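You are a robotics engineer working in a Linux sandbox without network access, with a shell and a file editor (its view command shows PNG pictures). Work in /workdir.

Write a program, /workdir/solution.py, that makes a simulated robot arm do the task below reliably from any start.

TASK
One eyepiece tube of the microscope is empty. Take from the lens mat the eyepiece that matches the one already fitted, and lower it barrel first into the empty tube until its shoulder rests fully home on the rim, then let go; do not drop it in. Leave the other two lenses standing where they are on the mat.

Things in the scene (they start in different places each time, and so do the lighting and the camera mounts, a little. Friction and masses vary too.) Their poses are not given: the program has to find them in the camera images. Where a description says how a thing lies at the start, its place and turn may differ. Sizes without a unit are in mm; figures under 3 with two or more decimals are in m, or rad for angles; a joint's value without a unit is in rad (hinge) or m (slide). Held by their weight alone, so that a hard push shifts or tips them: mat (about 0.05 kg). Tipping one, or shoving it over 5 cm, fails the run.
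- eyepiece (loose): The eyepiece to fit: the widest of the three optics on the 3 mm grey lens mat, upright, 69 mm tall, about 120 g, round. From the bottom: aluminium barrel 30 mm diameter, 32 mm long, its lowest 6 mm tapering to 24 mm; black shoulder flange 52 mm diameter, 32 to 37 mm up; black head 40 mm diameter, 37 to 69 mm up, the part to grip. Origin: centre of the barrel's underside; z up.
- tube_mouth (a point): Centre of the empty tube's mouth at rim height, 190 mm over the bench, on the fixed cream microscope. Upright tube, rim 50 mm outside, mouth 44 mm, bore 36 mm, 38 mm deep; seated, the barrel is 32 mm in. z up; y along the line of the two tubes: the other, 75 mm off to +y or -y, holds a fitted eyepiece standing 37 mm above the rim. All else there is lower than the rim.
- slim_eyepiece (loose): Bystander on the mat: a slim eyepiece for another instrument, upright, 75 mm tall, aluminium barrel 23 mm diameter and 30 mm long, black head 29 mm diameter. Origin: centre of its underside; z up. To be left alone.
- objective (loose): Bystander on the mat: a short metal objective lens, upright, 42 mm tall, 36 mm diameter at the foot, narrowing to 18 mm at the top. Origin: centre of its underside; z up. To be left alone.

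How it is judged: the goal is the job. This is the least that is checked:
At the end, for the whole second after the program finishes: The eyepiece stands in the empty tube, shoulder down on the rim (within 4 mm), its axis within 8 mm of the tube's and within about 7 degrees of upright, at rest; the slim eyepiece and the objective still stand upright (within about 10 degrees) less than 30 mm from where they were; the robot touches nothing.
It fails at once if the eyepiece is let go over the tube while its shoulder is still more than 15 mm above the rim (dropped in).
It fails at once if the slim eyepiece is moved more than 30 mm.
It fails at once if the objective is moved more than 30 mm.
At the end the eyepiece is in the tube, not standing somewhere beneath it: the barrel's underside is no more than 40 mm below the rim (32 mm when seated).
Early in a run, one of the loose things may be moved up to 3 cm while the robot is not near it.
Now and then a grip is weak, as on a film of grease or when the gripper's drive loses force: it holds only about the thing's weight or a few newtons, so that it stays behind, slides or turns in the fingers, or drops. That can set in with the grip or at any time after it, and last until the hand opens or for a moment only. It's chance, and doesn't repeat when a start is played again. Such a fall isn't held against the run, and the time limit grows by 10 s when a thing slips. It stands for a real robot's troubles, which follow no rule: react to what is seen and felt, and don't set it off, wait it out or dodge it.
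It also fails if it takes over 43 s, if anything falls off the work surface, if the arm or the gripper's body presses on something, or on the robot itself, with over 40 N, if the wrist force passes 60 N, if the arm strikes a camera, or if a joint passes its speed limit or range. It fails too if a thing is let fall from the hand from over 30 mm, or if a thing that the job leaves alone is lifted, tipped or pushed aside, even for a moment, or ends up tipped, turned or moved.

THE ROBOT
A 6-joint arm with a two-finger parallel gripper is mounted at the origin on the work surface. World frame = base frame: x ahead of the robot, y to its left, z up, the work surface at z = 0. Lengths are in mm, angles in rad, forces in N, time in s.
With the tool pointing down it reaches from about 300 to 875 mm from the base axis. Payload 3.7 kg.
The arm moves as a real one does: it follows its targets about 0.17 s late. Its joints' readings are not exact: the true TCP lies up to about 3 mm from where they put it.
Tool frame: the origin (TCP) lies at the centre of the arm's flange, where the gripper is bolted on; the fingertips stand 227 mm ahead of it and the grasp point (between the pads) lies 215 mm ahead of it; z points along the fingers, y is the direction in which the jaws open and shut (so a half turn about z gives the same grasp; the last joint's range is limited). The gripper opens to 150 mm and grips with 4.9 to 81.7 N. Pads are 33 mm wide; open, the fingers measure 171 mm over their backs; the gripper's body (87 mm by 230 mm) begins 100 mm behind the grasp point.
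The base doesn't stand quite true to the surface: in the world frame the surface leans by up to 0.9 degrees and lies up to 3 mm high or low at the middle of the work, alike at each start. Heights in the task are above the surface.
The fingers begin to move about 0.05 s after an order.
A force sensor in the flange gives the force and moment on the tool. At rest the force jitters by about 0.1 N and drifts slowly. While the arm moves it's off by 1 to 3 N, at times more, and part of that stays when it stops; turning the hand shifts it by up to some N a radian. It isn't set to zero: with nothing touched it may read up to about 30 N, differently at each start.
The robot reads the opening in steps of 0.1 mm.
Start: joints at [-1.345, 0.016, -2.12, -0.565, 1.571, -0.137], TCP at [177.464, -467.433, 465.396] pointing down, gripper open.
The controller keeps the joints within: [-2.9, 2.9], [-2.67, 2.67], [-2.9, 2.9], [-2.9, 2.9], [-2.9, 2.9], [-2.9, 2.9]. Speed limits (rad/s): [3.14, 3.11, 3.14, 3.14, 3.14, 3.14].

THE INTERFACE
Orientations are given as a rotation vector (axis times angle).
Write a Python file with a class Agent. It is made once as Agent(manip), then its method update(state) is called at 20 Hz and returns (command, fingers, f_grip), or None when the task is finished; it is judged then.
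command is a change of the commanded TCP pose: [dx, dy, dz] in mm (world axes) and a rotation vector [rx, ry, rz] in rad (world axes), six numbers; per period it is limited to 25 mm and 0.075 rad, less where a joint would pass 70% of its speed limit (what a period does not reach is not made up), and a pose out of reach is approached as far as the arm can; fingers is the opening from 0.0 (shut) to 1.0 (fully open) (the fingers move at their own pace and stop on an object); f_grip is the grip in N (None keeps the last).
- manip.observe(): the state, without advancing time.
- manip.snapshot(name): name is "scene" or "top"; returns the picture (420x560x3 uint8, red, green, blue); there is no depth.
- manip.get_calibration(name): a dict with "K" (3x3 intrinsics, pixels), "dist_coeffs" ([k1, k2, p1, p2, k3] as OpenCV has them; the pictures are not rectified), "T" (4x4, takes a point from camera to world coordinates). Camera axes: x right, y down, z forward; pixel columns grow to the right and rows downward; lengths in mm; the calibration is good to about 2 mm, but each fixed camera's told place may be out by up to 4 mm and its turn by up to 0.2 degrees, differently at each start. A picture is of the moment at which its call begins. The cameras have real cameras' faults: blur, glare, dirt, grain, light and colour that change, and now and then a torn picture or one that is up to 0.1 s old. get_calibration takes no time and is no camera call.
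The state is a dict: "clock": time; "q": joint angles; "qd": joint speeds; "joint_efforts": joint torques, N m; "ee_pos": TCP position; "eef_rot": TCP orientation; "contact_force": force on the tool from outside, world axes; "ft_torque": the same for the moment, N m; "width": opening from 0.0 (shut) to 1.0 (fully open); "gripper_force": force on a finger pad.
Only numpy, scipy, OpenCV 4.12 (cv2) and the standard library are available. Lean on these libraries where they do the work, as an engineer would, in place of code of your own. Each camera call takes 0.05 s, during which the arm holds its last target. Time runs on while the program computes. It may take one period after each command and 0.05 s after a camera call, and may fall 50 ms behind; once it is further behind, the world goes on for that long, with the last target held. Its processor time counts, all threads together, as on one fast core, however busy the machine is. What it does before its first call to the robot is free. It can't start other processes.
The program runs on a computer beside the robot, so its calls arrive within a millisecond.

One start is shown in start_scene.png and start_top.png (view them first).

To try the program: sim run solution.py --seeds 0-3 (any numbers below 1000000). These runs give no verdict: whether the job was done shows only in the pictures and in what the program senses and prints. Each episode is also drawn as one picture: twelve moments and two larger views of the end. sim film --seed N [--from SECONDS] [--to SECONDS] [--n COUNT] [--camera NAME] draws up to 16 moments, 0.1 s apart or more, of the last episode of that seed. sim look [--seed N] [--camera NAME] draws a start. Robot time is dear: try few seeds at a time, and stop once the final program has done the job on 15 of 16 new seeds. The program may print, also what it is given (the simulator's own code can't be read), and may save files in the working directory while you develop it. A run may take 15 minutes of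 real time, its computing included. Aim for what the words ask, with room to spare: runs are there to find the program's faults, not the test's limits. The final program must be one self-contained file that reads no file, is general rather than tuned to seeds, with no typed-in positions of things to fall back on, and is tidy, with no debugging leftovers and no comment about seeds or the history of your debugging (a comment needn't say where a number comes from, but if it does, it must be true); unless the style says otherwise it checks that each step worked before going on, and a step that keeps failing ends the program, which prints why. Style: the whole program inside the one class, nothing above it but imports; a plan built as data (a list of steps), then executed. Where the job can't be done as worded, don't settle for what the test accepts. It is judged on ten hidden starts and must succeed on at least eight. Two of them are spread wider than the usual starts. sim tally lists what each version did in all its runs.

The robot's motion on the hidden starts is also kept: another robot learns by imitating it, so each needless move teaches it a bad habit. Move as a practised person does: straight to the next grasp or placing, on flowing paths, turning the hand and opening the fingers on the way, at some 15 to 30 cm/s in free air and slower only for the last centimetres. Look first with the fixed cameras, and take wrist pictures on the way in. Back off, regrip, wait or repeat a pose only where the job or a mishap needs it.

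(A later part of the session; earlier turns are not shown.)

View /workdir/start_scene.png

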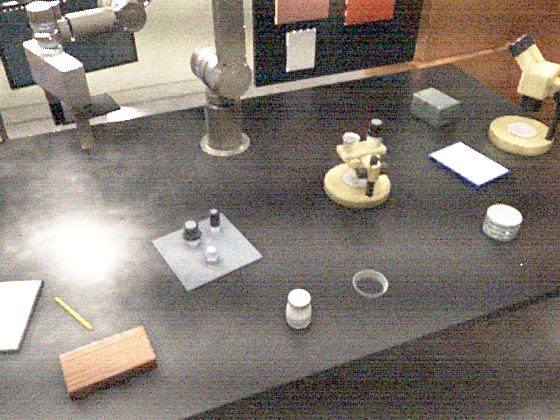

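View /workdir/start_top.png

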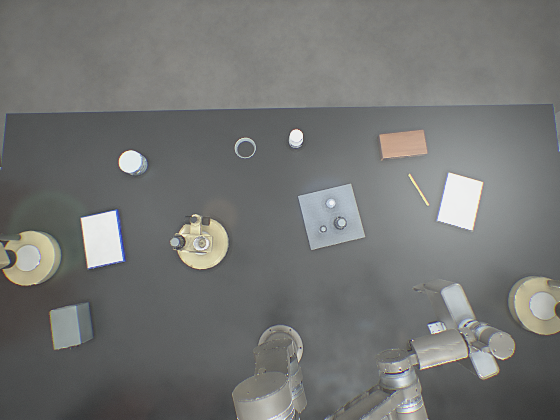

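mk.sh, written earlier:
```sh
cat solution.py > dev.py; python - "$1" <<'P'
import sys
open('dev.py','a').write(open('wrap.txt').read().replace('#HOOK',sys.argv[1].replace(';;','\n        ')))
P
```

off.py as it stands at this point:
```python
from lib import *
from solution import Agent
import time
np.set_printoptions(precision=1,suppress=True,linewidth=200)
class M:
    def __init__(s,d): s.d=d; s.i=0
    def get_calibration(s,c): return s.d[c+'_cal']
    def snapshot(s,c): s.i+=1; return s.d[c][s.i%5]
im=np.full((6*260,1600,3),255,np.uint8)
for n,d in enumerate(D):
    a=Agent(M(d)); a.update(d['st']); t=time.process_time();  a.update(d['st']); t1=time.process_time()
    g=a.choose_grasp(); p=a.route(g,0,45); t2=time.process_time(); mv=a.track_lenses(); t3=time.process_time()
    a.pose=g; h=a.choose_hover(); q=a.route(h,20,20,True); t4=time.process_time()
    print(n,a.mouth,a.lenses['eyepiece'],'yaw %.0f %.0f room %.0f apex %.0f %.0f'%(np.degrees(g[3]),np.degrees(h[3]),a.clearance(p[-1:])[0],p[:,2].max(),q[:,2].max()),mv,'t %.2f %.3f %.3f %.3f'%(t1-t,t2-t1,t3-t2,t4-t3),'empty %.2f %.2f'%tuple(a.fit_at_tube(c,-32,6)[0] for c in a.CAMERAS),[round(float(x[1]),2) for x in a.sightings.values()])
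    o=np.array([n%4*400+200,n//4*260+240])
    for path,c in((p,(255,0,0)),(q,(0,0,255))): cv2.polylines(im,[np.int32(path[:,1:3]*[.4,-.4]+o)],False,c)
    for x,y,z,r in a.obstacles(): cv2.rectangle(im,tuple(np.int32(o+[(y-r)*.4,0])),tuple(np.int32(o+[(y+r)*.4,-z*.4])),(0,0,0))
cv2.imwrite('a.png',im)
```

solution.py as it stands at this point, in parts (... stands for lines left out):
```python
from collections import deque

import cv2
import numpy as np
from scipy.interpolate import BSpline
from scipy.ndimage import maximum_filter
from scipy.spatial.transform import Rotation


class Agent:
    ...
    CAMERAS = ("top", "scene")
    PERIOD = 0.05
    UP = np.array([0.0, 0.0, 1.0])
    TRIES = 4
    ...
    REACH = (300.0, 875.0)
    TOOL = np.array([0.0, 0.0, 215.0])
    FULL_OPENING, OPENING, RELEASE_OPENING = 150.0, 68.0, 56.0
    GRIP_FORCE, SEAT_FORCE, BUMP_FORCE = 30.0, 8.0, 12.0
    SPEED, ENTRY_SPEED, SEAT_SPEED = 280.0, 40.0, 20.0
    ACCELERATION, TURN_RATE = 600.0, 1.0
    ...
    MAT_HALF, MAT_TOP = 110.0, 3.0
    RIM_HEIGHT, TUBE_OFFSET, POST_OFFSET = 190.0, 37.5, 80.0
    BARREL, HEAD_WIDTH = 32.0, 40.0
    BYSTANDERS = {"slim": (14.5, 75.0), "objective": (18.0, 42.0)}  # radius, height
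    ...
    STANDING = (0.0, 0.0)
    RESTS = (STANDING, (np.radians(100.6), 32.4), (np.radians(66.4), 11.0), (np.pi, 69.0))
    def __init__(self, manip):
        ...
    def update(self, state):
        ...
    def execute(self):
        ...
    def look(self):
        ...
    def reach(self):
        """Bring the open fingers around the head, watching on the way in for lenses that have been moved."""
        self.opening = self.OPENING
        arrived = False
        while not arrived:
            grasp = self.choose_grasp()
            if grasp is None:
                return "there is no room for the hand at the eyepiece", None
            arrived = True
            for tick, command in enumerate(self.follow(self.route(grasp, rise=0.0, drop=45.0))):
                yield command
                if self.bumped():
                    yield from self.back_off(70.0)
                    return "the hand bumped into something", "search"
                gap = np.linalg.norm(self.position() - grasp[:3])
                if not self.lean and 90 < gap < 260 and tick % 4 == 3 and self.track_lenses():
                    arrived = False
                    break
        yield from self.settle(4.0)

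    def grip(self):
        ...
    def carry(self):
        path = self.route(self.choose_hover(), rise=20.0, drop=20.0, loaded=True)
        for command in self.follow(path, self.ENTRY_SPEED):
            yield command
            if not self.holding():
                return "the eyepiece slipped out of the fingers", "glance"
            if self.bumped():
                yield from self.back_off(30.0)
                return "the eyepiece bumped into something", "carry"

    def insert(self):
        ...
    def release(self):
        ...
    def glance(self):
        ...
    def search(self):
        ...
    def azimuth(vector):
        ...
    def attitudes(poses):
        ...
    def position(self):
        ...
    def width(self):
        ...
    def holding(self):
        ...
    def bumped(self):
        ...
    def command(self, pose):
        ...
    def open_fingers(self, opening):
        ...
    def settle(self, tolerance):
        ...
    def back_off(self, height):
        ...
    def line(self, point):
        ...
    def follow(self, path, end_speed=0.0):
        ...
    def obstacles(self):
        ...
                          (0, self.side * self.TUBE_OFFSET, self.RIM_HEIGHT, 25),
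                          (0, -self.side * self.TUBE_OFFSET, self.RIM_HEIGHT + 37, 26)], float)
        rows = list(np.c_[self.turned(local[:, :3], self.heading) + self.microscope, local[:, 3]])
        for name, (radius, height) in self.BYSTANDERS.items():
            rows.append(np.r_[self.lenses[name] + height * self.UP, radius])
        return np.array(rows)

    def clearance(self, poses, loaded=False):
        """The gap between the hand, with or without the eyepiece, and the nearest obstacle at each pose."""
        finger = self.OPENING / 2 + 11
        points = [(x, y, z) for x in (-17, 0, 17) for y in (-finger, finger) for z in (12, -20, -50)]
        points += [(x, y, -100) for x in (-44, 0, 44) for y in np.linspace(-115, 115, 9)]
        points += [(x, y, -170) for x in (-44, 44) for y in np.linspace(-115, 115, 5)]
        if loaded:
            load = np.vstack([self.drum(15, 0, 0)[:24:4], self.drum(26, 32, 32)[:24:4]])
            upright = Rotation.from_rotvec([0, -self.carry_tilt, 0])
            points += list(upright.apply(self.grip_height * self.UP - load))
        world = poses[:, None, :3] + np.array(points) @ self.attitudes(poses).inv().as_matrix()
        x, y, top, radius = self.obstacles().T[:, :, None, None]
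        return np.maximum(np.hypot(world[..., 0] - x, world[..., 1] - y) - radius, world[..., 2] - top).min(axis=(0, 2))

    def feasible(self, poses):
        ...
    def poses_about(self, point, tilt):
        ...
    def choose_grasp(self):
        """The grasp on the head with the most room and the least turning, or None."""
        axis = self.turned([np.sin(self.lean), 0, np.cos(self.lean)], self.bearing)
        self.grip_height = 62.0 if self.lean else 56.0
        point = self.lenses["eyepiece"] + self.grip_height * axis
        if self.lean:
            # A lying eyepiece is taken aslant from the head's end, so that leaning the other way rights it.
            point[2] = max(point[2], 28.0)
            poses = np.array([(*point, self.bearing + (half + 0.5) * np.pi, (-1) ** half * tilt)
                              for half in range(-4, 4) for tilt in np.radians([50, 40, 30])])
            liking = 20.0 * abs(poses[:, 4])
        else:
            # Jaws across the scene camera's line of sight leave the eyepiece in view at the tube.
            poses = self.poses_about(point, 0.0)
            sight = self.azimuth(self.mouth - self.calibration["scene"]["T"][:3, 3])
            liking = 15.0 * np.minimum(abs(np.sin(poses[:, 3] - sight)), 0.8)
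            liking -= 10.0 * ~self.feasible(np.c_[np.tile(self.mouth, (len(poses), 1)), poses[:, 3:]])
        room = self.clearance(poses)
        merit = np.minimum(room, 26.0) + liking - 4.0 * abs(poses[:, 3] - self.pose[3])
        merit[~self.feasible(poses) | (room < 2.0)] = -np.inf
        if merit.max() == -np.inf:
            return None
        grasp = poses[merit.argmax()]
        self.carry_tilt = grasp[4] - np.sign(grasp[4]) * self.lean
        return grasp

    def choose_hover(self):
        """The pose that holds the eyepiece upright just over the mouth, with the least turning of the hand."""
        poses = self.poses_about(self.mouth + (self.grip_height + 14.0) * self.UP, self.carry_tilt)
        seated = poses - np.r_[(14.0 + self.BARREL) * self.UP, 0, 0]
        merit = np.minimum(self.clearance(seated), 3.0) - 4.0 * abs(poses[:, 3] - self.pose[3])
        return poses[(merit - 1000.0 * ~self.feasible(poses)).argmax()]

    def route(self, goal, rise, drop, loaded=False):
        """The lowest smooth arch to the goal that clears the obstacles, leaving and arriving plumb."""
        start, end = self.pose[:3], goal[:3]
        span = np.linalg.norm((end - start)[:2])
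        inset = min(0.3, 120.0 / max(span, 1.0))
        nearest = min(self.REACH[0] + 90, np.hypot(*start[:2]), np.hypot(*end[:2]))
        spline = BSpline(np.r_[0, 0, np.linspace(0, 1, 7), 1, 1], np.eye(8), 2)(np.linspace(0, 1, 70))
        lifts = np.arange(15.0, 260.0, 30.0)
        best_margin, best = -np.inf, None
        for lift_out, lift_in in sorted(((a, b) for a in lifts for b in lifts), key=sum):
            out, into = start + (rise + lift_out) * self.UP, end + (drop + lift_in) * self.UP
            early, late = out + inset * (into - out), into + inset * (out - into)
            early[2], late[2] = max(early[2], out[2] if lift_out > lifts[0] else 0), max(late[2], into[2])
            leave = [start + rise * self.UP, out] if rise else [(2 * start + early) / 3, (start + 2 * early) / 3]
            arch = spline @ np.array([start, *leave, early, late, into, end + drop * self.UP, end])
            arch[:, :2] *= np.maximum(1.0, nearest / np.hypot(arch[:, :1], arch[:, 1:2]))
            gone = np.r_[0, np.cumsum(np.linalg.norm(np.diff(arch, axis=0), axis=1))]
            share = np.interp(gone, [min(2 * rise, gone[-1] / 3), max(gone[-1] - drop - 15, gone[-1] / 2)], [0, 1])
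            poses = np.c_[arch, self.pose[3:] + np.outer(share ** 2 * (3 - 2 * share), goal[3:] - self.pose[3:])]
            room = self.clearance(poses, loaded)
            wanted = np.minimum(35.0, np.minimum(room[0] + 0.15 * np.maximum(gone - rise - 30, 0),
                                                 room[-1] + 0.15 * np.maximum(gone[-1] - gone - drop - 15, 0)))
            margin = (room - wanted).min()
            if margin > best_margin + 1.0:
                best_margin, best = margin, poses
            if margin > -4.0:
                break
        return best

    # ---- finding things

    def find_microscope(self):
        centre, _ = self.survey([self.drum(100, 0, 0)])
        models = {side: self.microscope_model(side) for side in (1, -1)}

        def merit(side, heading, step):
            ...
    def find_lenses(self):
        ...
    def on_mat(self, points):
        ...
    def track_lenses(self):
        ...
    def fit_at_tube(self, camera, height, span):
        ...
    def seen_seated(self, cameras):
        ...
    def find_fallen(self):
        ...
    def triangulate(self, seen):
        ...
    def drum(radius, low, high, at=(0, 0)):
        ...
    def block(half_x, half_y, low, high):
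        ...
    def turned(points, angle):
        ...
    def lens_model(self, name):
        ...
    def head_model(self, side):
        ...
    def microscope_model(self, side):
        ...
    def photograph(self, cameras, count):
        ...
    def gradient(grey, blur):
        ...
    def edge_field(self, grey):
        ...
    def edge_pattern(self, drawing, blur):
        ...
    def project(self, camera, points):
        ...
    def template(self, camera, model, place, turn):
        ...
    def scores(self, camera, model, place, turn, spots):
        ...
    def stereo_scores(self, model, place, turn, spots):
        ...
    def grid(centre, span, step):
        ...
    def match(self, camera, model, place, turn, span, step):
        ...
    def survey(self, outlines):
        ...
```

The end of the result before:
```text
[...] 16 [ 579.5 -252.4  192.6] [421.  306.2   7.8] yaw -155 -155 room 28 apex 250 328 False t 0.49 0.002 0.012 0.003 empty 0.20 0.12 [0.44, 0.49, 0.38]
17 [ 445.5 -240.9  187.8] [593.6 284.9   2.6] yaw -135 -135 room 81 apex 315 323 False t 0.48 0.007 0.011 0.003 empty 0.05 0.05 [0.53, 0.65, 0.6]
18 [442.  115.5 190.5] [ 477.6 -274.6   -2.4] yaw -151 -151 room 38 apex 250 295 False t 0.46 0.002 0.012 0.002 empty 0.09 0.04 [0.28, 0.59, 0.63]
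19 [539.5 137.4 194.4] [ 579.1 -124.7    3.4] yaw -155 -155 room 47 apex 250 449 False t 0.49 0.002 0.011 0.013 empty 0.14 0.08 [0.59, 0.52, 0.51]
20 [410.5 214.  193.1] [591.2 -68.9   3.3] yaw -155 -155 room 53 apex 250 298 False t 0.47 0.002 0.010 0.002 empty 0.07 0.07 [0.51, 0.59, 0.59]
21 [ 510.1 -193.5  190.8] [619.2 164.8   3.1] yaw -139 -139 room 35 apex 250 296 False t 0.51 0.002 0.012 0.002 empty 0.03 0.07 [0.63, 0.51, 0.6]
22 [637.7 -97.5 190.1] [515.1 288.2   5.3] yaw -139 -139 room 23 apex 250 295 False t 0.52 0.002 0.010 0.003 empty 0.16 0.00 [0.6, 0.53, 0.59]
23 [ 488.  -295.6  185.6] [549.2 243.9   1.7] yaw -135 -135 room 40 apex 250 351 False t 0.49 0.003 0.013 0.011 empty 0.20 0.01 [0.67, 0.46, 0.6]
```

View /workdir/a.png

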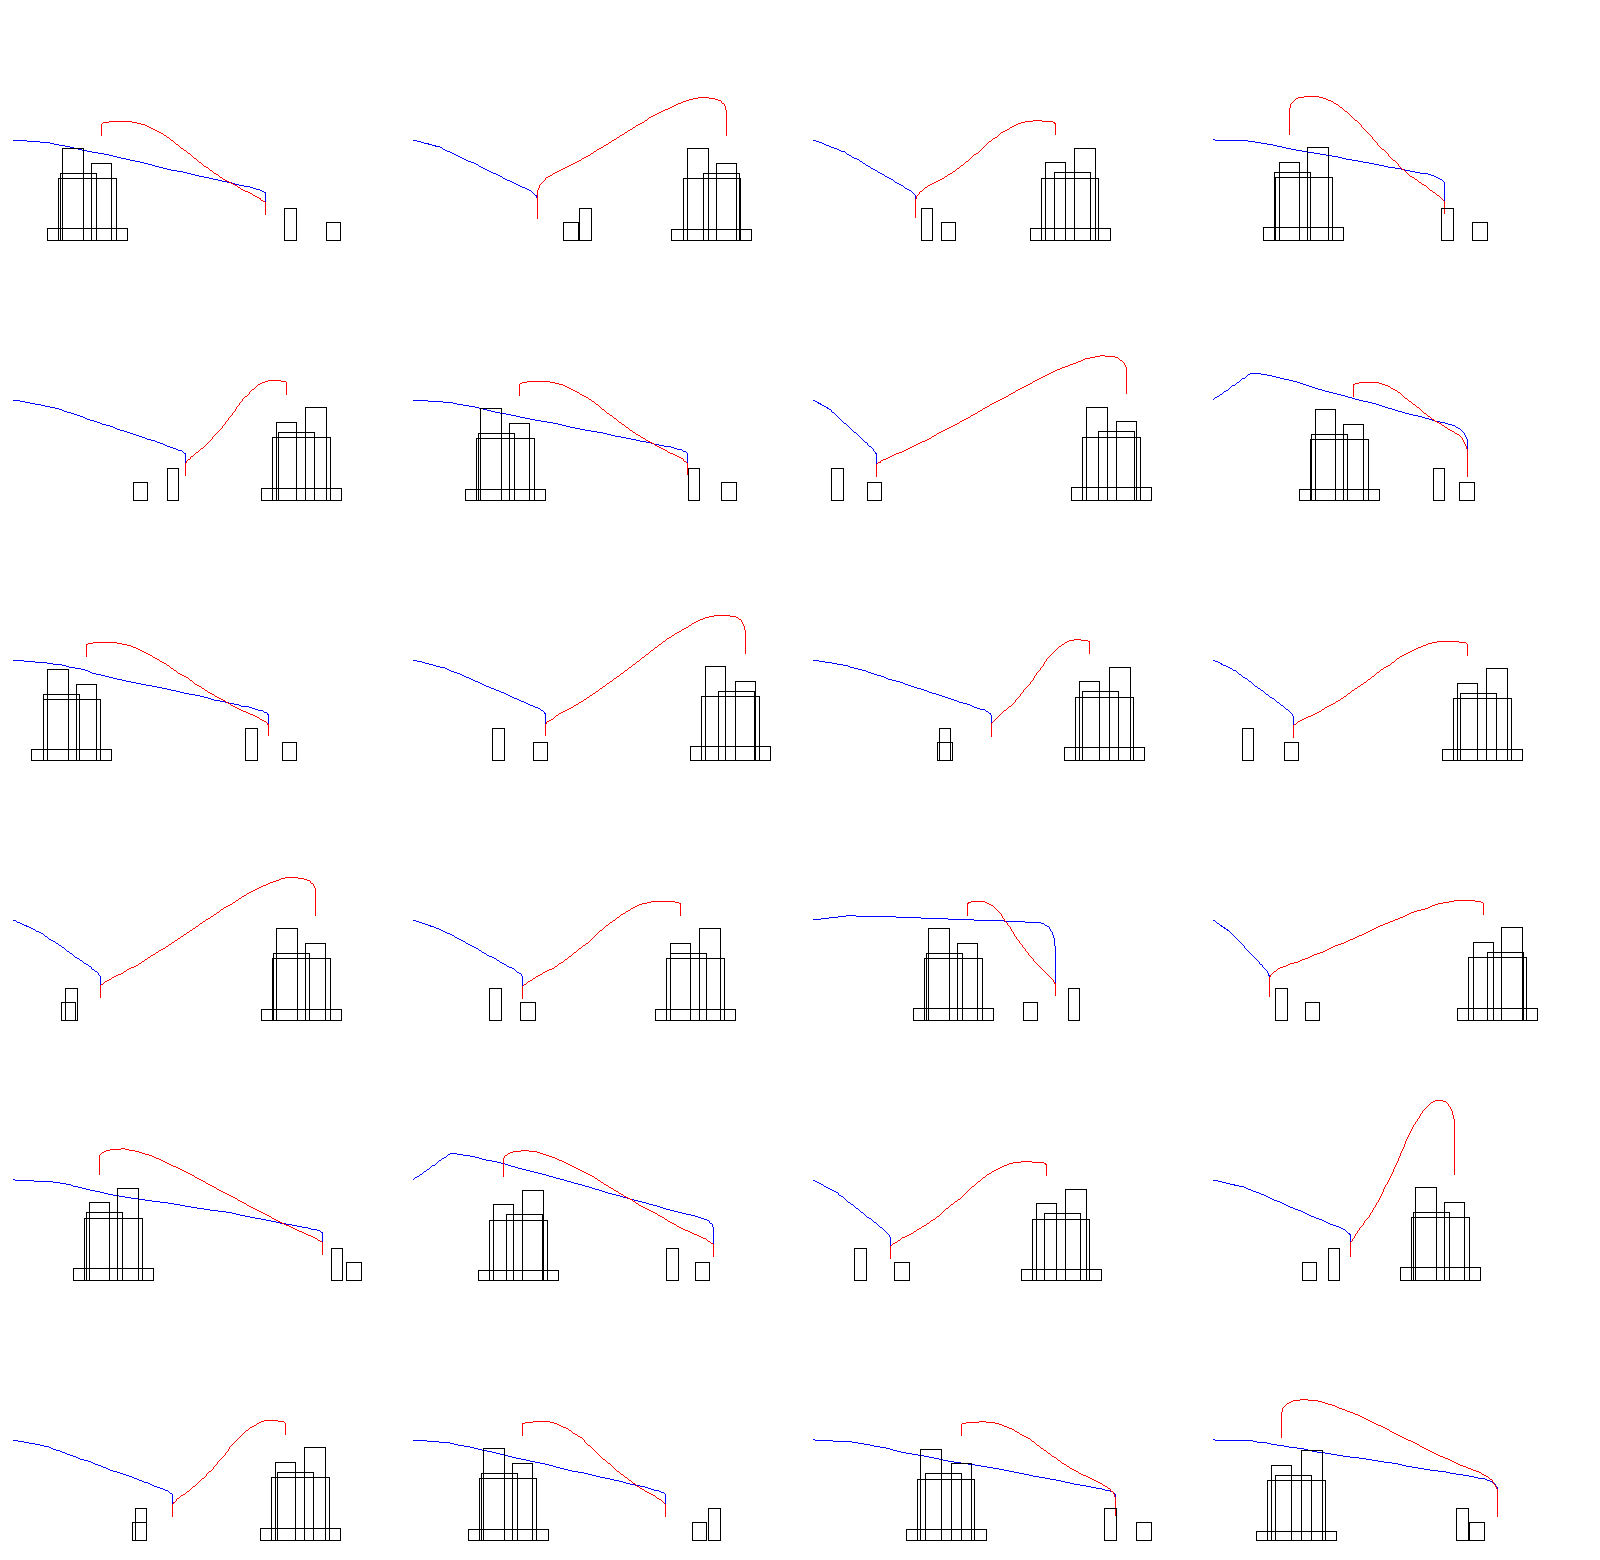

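```bash
cd /workdir; python - <<'E'
s=open('solution.py').read()
a=s.index('    def route('); b=s.index('    # ---- finding things')
s=s[:a]+'''    def arches(self, goal, rise, drop):
        """Smooth paths of various heights that leave plumb for the rise, if any, and arrive plumb for the drop."""
        start, end = self.pose[:3], goal[:3]
        span = np.linalg.norm((end - start)[:2])
        nearest = min(self.REACH[0] + 90, np.hypot(*start[:2]), np.hypot(*end[:2]))
        spline = BSpline(np.r_[0, 0, np.linspace(0, 1, 7), 1, 1], np.eye(8), 2)(np.linspace(0, 1, 70))
        bend = min(40.0, span / 3)
        for lift_out, lift_in in product(np.arange(0.0, 220.0, 30.0), np.arange(0.0, 220.0, 20.0)):
            out = start + (rise + bend if rise else 0.0) * self.UP + lift_out * self.UP
            into = end + (drop + bend if drop else 0.0) * self.UP + lift_in * self.UP
            early, late = out + 0.3 * (into - out), out + 0.72 * (into - out)
            early[2], late[2] = max(early[2], out[2] if lift_out else 0.0), max(late[2], into[2])
            leave = [start + rise * self.UP, out] if rise else [(2 * start + early) / 3, (start + 2 * early) / 3]
            points = spline @ np.array([start, *leave, early, late, into, end + drop * self.UP, end])
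            points[:, :2] *= np.maximum(1.0, nearest / np.hypot(points[:, :1], points[:, 1:2]))
            yield points, np.r_[0, np.cumsum(np.linalg.norm(np.diff(points, axis=0), axis=1))]

    def route(self, goal, rise, drop, loaded=False):
        """The shortest arch to the goal that clears the obstacles, with the hand turning on the way."""
        best_margin, best = -np.inf, None
        for points, gone in sorted(self.arches(goal, rise, drop), key=lambda arch: arch[1][-1]):
            share = np.interp(gone, [min(2 * rise, gone[-1] / 3), max(gone[-1] - drop - 15, gone[-1] / 2)], [0, 1])
            poses = np.c_[points, self.pose[3:] + np.outer(share ** 2 * (3 - 2 * share), goal[3:] - self.pose[3:])]
            room = self.clearance(poses, self.RELEASE_OPENING if loaded else self.OPENING, loaded)
            wanted = np.minimum(35.0, np.minimum(room[0] + 0.2 * np.maximum(gone - rise - 40, 0),
                                                 room[-1] + 0.2 * np.maximum(gone[-1] - gone - drop - 25, 0)))
            margin = (room - wanted).min()
            if margin > best_margin + 1.0 or margin > -4.0:
                best_margin, best = margin, poses
            if margin > -4.0:
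                break
        return best

'''+s[b:]
s=s.replace("from collections import deque\n","from collections import deque\nfrom itertools import product\n")
s=s.replace("def clearance(self, poses, loaded=False)","def clearance(self, poses, opening, loaded=False)").replace("finger = self.OPENING / 2 + 11","finger = opening / 2 + 11").replace("room = self.clearance(poses)\n","room = self.clearance(poses, self.OPENING)\n").replace("self.clearance(seated), 3.0","self.clearance(seated, self.RELEASE_OPENING), 5.0")
s=s.replace("rise=0.0, drop=45.0","rise=0.0, drop=40.0").replace("rise=20.0, drop=20.0, loaded","rise=15.0, drop=10.0, loaded")
open('solution.py','w').write(s)
E
sed -i 's/route(g,0,45)/route(g,0,40)/; s/route(h,20,20/route(h,15,10/; s/clearance(p\[-1:\])/clearance(p[-1:],68)/' off.py; python off.py | cut -c1-130
```

View /workdir/a.png

```text
0 [ 542.3 -245.9  191.6] [586.3 163.7   7.3] yaw -135 -135 room 79 apex 250 312 False t 0.52 0.005 0.012 0.005 empty 0.15 0.05 [0.
1 [454.6 315.6 191.1] [ 631.5 -157.4   -1.9] yaw -159 -159 room 48 apex 250 331 False t 0.46 0.005 0.013 0.008 empty 0.24 0.08 [0.
2 [587.3 138.  192.8] [ 513.7 -210.4   -0.9] yaw -155 -155 room 30 apex 250 313 False t 0.48 0.005 0.013 0.006 empty 0.15 0.09 [0.
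3 [ 504.9 -275.7  195. ] [642.  112.4  10.3] yaw -135 -135 room 29 apex 276 355 False t 0.52 0.006 0.011 0.010 empty 0.14 0.07 [0.
4 [600.5 217.  193.9] [463.4 -36.3   4.7] yaw -159 -159 room 32 apex 250 314 False t 0.49 0.005 0.011 0.005 empty 0.15 -0.01 [0.6,
5 [ 580.2 -200.4  191.5] [505.7 217.7   7.5] yaw -139 -139 room 69 apex 250 311 False t 0.48 0.005 0.010 0.005 empty 0.12 -0.01 [0
6 [585.4 316.1 195.1] [ 631.9 -308.8    2.8] yaw -159 -159 room 64 apex 250 335 False t 0.44 0.004 0.010 0.006 empty 0.21 0.01 [0.
7 [ 474.1 -115.4  189.5] [511.9 168.8   2.8] yaw -143 -143 room 22 apex 328 310 False t 0.45 0.009 0.010 0.006 empty 0.27 0.04 [0.
8 [ 480.1 -284.8  189.2] [478.3 170.6   4.2] yaw -131 -131 room 77 apex 250 309 False t 0.46 0.005 0.011 0.005 empty 0.06 0.09 [0.
9 [459.  362.5 197.3] [ 497.2 -135.8    5. ] yaw -159 -159 room 34 apex 250 337 False t 0.46 0.005 0.011 0.006 empty 0.13 0.02 [0.
10 [452.8 224.8 195.4] [518.8 -21.8   3.3] yaw -159 -159 room 70 apex 250 315 False t 0.44 0.005 0.011 0.005 empty 0.15 0.13 [0.47
11 [580.9 168.4 191.2] [ 554.7 -267.3   -0.2] yaw -159 -159 room 32 apex 250 311 False t 0.48 0.005 0.013 0.005 empty 0.18 0.05 [0
12 [573.3 288.9 191. ] [ 452.  -249.9   -0.3] yaw -159 -159 room 37 apex 250 331 False t 0.45 0.005 0.011 0.006 empty 0.17 0.11 [0
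13 [622.4 201.8 191.5] [ 537.1 -193.7   -1.1] yaw -143 -143 room 21 apex 250 311 False t 0.48 0.005 0.012 0.005 empty 0.16 0.05 [0
14 [564.5 -80.9 192. ] [663.2 137.9   6.2] yaw -147 -147 room 57 apex 329 312 False t 0.50 0.016 0.012 0.005 empty 0.20 0.06 [0.66
15 [638.1 208.1 193.6] [ 461.4 -327.4    1.6] yaw -115 -115 room 27 apex 250 314 False t 0.51 0.005 0.011 0.006 empty 0.25 0.09 [0
16 [ 579.5 -252.4  192.6] [421.  306.2   7.8] yaw -155 -155 room 28 apex 250 333 False t 0.53 0.005 0.012 0.007 empty 0.20 0.12 [0
17 [ 445.5 -240.9  187.8] [593.6 284.9   2.6] yaw -135 -135 room 81 apex 302 328 False t 0.49 0.009 0.011 0.007 empty 0.05 0.05 [0
18 [442.  115.5 190.5] [ 477.6 -274.6   -2.4] yaw -151 -151 room 38 apex 250 310 False t 0.50 0.005 0.014 0.006 empty 0.09 0.04 [0
19 [539.5 137.4 194.4] [ 579.1 -124.7    3.4] yaw -155 -155 room 47 apex 250 334 False t 0.53 0.005 0.014 0.020 empty 0.14 0.08 [0
20 [410.5 214.  193.1] [591.2 -68.9   3.3] yaw -155 -155 room 53 apex 250 313 False t 0.48 0.005 0.011 0.005 empty 0.07 0.07 [0.51
21 [ 510.1 -193.5  190.8] [619.2 164.8   3.1] yaw -139 -139 room 35 apex 276 311 False t 0.50 0.005 0.011 0.005 empty 0.03 0.07 [0
22 [637.7 -97.5 190.1] [515.1 288.2   5.3] yaw -139 -139 room 23 apex 250 310 False t 0.48 0.005 0.011 0.005 empty 0.16 0.00 [0.6,
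23 [ 488.  -295.6  185.6] [549.2 243.9   1.7] yaw -135 -135 room 40 apex 250 326 False t 0.48 0.005 0.011 0.010 empty 0.20 0.01 [0
```

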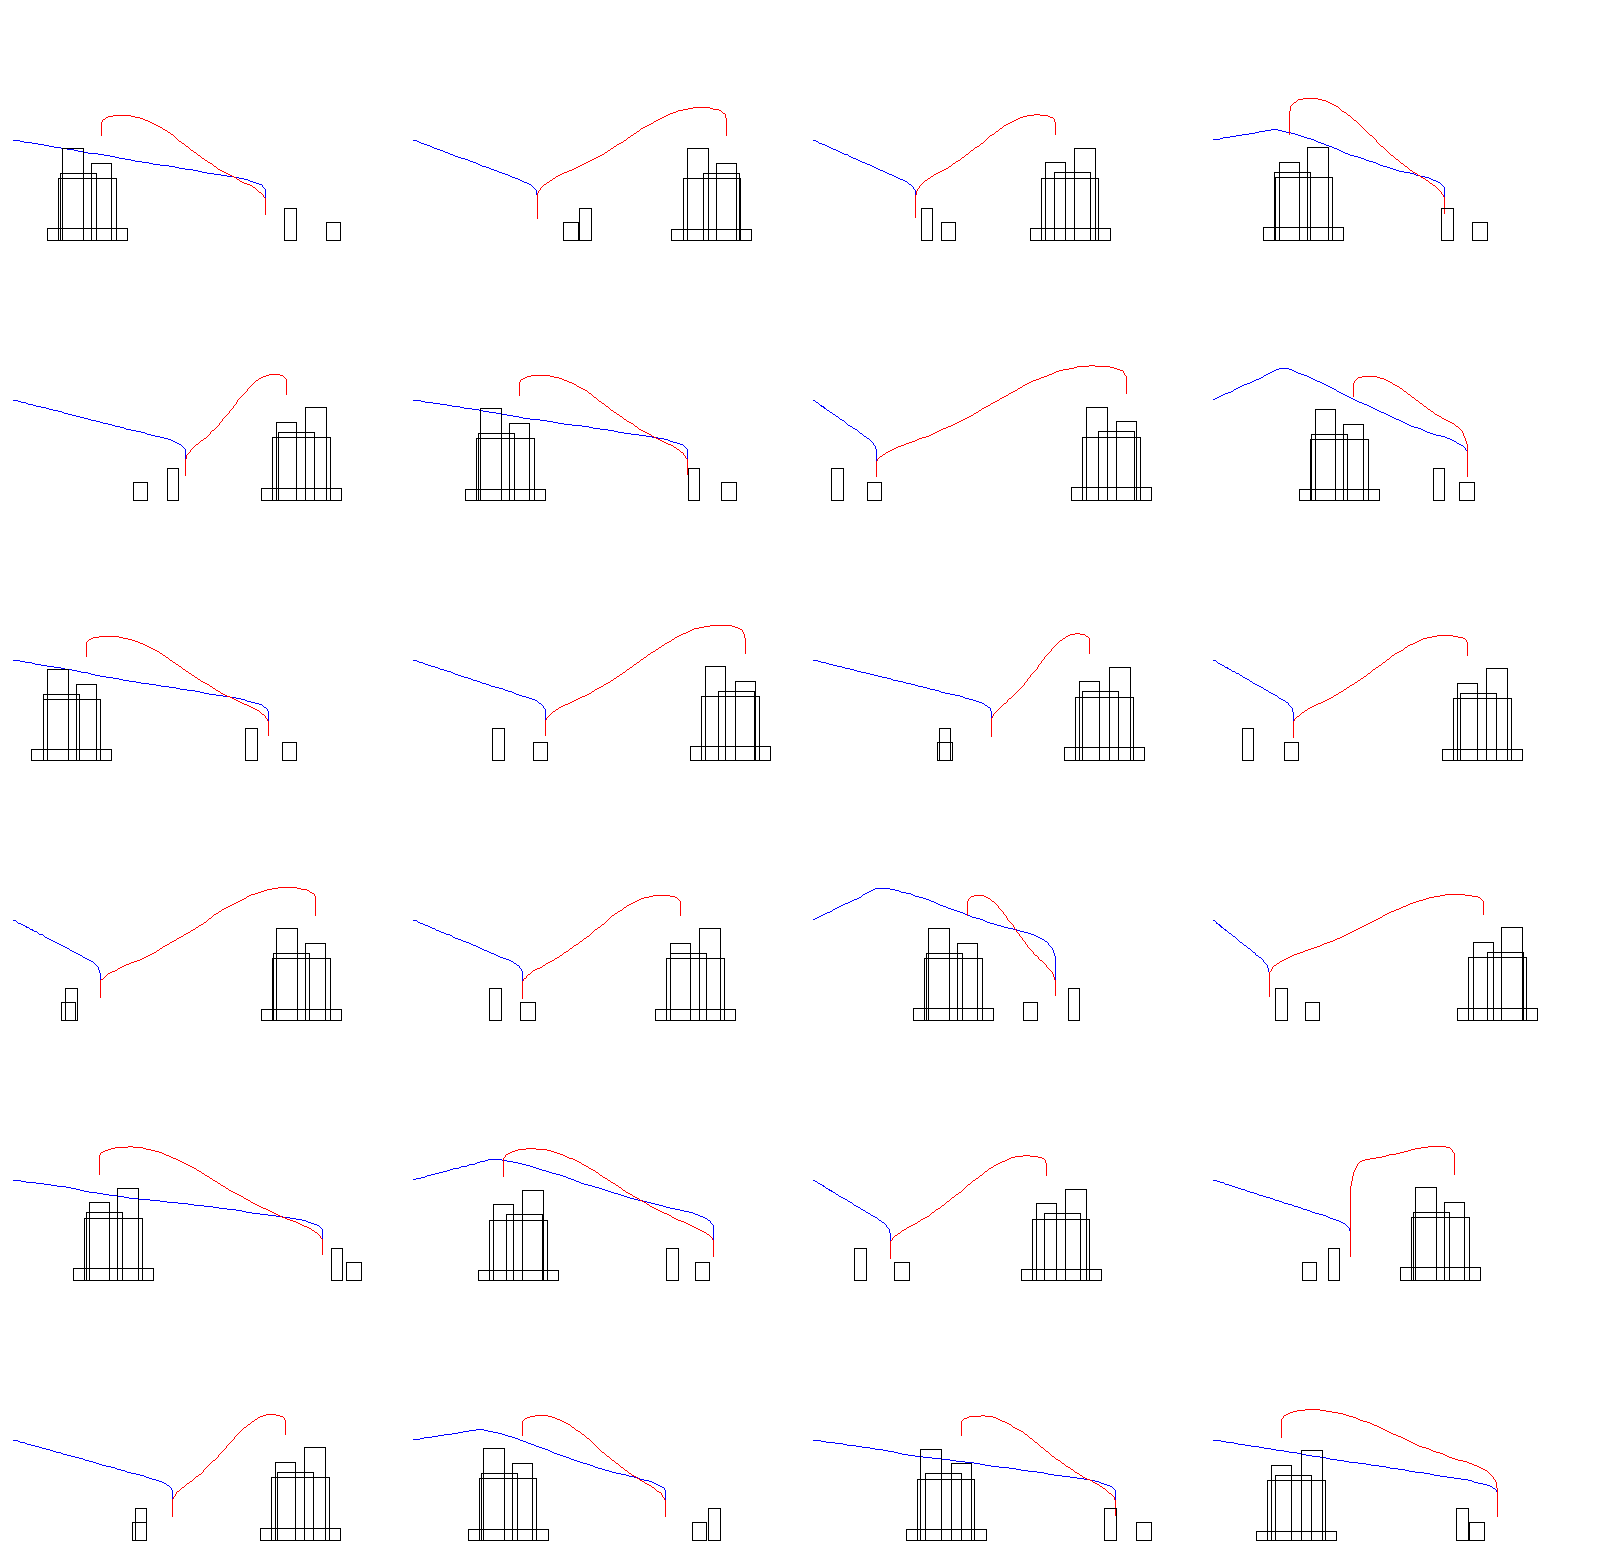

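```bash
cd /workdir; python - <<'E'
s=open('solution.py').read()
s=s.replace("early, late = out + 0.3 * (into - out), out + 0.72 * (into - out)","early, late = (out + share * (into - out) for share in ((0.3, 0.72) if rise else (0.45, 0.8)))")
s=s.replace("                    arrived = False\n                    break","                    arrived, self.speed = False, self.speed / 3\n                    break")
open('solution.py','w').write(s)
E
sh mk.sh ""; sim run dev.py --seeds 2-9
```

```text
seed 2: ran (11.76 s, 0.46 s of it while the program computed)
  peaks (forces smoothed over 0.04 s; joint_speed as a share of its limit): {'wrist_N': 17.65, 'joint_speed': 0.22}
  printed:
      look 0.00-0.05 [ 177.4 -467.3  250.1] w 150.0
    key 3709379 mouth [ 542.3 -245.9  191.6] {'eyepiece': [586.2, 164.1, 7.3], 'slim': [499.0, 226.5, 3.0], 'objective': [543.5, 333.5, 3.0]}
      reach 0.05-4.71 [585.8 164.9  67. ] w 68.0
      grip 4.71-5.06 [586.7 164.4  64.6] w 39.4
      carry 5.06-7.56 [ 541.9 -245.4  272.8] w 39.6
      insert 7.56-9.26 [ 543.2 -247.4  214.3] w 39.6
       fit ('scene', -32.0, 6) 0.39 [6.  1.5 0. ]
      release 9.26-10.31 [ 541.9 -246.7  283.7] w 56.0
    The eyepiece is seated in the tube.
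seed 3: ran (11.54 s, 0.44 s of it while the program computed)
  peaks (forces smoothed over 0.04 s; joint_speed as a share of its limit): {'wrist_N': 7.59, 'joint_speed': 0.24}
  printed:
      look 0.00-0.05 [ 177.4 -467.3  250.1] w 150.0
    key 3841966 mouth [587.3 138.1 192.8] {'eyepiece': [513.7, -210.6, -1.2], 'slim': [639.0, -182.5, 3.0], 'objective': [551.0, -128.5, 3.0]}
      reach 0.05-3.59 [ 513.8 -209.8   58.7] w 68.0
      grip 3.59-3.94 [ 514.5 -210.6   56.2] w 39.4
      carry 3.94-6.34 [586.6 136.8 272.4] w 39.4
      insert 6.34-9.04 [587.4 138.1 208.5] w 39.4
       fit ('scene', -32.0, 6) 0.52 [6. 4. 0.]
      release 9.04-10.09 [587.6 138.  277.8] w 56.0
    The eyepiece is seated in the tube.
seed 4: ran (12.94 s, 0.49 s of it while the program computed)
  peaks (forces smoothed over 0.04 s; joint_speed as a share of its limit): {'wrist_N': 10.92, 'joint_speed': 0.23}
  printed:
      look 0.00-0.05 [ 177.4 -467.3  250.1] w 150.0
    key 3619048 mouth [ 580.  -200.4  191.4] {'eyepiece': [505.7, 217.7, 7.5], 'slim': [644.0, 235.0, 3.0], 'objective': [589.5, 322.5, 3.0]}
      reach 0.05-4.84 [505.2 218.1  67.3] w 68.0
      grip 4.84-5.19 [506.1 218.2  64.8] w 39.6
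      carry 5.19-7.74 [ 579.5 -199.7  270.8] w 39.6
      insert 7.74-10.44 [ 583.3 -198.9  204. ] w 39.6
       fit ('scene', -32.0, 6) 0.54 [6. 0. 0.]
      release 10.44-11.49 [ 583.5 -198.9  273.5] w 56.0
    The eyepiece is seated in the tube.
seed 5: ran (14.91 s, 0.46 s of it while the program computed)
  peaks (forces smoothed over 0.04 s; joint_speed as a share of its limit): {'wrist_N': 15.06, 'joint_speed': 0.26}
  printed:
      look 0.00-0.05 [ 177.4 -467.3  250.1] w 150.0
    key 3702121 mouth [453.  225.  195.2] {'eyepiece': [518.6, -22.3, 3.3], 'slim': [496.5, -137.5, 3.0], 'objective': [605.5, -138.5, 3.0]}
      reach 0.05-4.11 [518.2 -21.5  62.4] w 68.0
      grip 4.11-4.46 [519.1 -22.1  60.6] w 39.4
      carry 4.46-6.51 [452.7 223.3 277.4] w 39.4
      insert 6.51-8.21 [455.2 225.5 218.4] w 39.4
       fit ('scene', -32.0, 6) 0.28 [6. 6. 0.]
      release 8.21-9.26 [453.7 225.  287.6] w 56.0
    At 'release': the eyepiece is not to be seen in the tube; going on with 'search'.
       fit ('top', -32.0, 6) 0.74 [-0.5 -2.5  0. ]
       fit ('scene', -32.0, 6) 0.29 [6. 5. 0.]
      search 9.26-13.11 [ 177.9 -466.4  250.6] w 56.0
    At 'search': the eyepiece is in the tube after all; going on with 'done'.
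    The eyepiece is seated in the tube.
seed 6: ran (12.11 s, 0.46 s of it while the program computed)
  peaks (forces smoothed over 0.04 s; joint_speed as a share of its limit): {'wrist_N': 11.39, 'joint_speed': 0.23}
  printed:
      look 0.00-0.05 [ 177.4 -467.3  250.1] w 150.0
    key 3982605 mouth [637.5 -97.5 190. ] {'eyepiece': [515.1, 288.2, 5.3], 'slim': [587.5, 276.0, 3.0], 'objective': [509.0, 360.0, 3.0]}
      reach 0.05-5.06 [514.6 288.5  65.1] w 68.0
      grip 5.06-5.41 [515.4 288.7  62.6] w 39.6
      carry 5.41-7.91 [636.9 -96.8 268.4] w 39.6
      insert 7.91-9.61 [639.4 -98.1 213. ] w 39.6
       fit ('scene', -32.0, 6) 0.46 [ 5.  -0.5  0. ]
      release 9.61-10.66 [638.5 -98.  282. ] w 56.0
    The eyepiece is seated in the tube.
seed 7: ran (10.3 s, 0.5 s of it while the program computed)
  peaks (forces smoothed over 0.04 s; joint_speed as a share of its limit): {'wrist_N': 9.93, 'joint_speed': 0.29}
  printed:
      look 0.00-0.05 [ 177.4 -467.3  250.1] w 150.0
    key 3586205 mouth [600.5 217.  193.9] {'eyepiece': [463.4, -36.3, 4.7], 'slim': [546.0, -68.0, 3.0], 'objective': [483.0, -149.5, 3.0]}
      reach 0.05-3.95 [462.9 -35.6  63.6] w 68.0
      grip 3.95-4.30 [464.  -36.   62.1] w 39.4
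      carry 4.30-6.45 [599.6 215.4 273.7] w 39.4
      insert 6.45-7.80 [602.3 217.3 223.7] w 39.4
       fit ('scene', -32.0, 6) 0.48 [3. 0. 0.]
      release 7.80-8.85 [601.3 217.  292.7] w 56.0
    The eyepiece is seated in the tube.
seed 8: ran (12.93 s, 0.43 s of it while the program computed)
  peaks (forces smoothed over 0.04 s; joint_speed as a share of its limit): {'wrist_N': 13.17, 'joint_speed': 0.23}
  printed:
      look 0.00-0.05 [ 177.4 -467.3  250.1] w 150.0
    key 3922472 mouth [ 445.5 -240.9  187.8] {'eyepiece': [593.5, 284.8, 2.6], 'slim': [664.5, 180.5, 3.0], 'objective': [731.5, 255.5, 3.0]}
      reach 0.05-5.23 [592.9 285.5  61.3] w 68.0
      grip 5.23-5.58 [593.9 285.   59.8] w 39.4
      carry 5.58-8.58 [ 445.  -240.8  271.9] w 39.4
      insert 8.58-10.43 [ 447.6 -242.5  208.1] w 39.4
       fit ('scene', -32.0, 6) 0.43 [ 6.  -2.5  0. ]
      release 10.43-11.48 [ 446.5 -241.7  277.1] w 56.0
    The eyepiece is seated in the tube.
seed 9: ran (10.94 s, 0.39 s of it while the program computed)
  peaks (forces smoothed over 0.04 s; joint_speed as a share of its limit): {'wrist_N': 10.93, 'joint_speed': 0.19}
  printed:
      look 0.00-0.05 [ 177.4 -467.3  250.1] w 150.0
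    key 3693216 mouth [459.  362.5 197.2] {'eyepiece': [497.2, -135.8, 5.0], 'slim': [551.0, -253.5, 3.0], 'objective': [596.0, -148.5, 3.0]}
      reach 0.05-3.64 [ 497.1 -135.    64. ] w 68.0
      grip 3.64-3.99 [ 497.8 -135.8   62.2] w 39.8
      carry 3.99-6.89 [458.9 360.9 277. ] w 39.8
      insert 6.89-8.44 [460.7 363.3 223.7] w 39.8
       fit ('scene', -32.0, 6) 0.56 [ 6.  -4.5  0. ]
      release 8.44-9.49 [459.6 362.7 292.7] w 56.0
    The eyepiece is seated in the tube.
seed 2 drawn, picture: /workdir/pics/film_34_2.png
seed 3 drawn, picture: /workdir/pics/film_34_3.png
seed 4 drawn, picture: /workdir/pics/film_34_4.png
seed 5 drawn, picture: /workdir/pics/film_34_5.png
seed 6 drawn, picture: /workdir/pics/film_34_6.png
seed 7 drawn, picture: /workdir/pics/film_34_7.png
seed 8 drawn, picture: /workdir/pics/film_34_8.png
seed 9 drawn, picture: /workdir/pics/film_34_9.png
8 run
```

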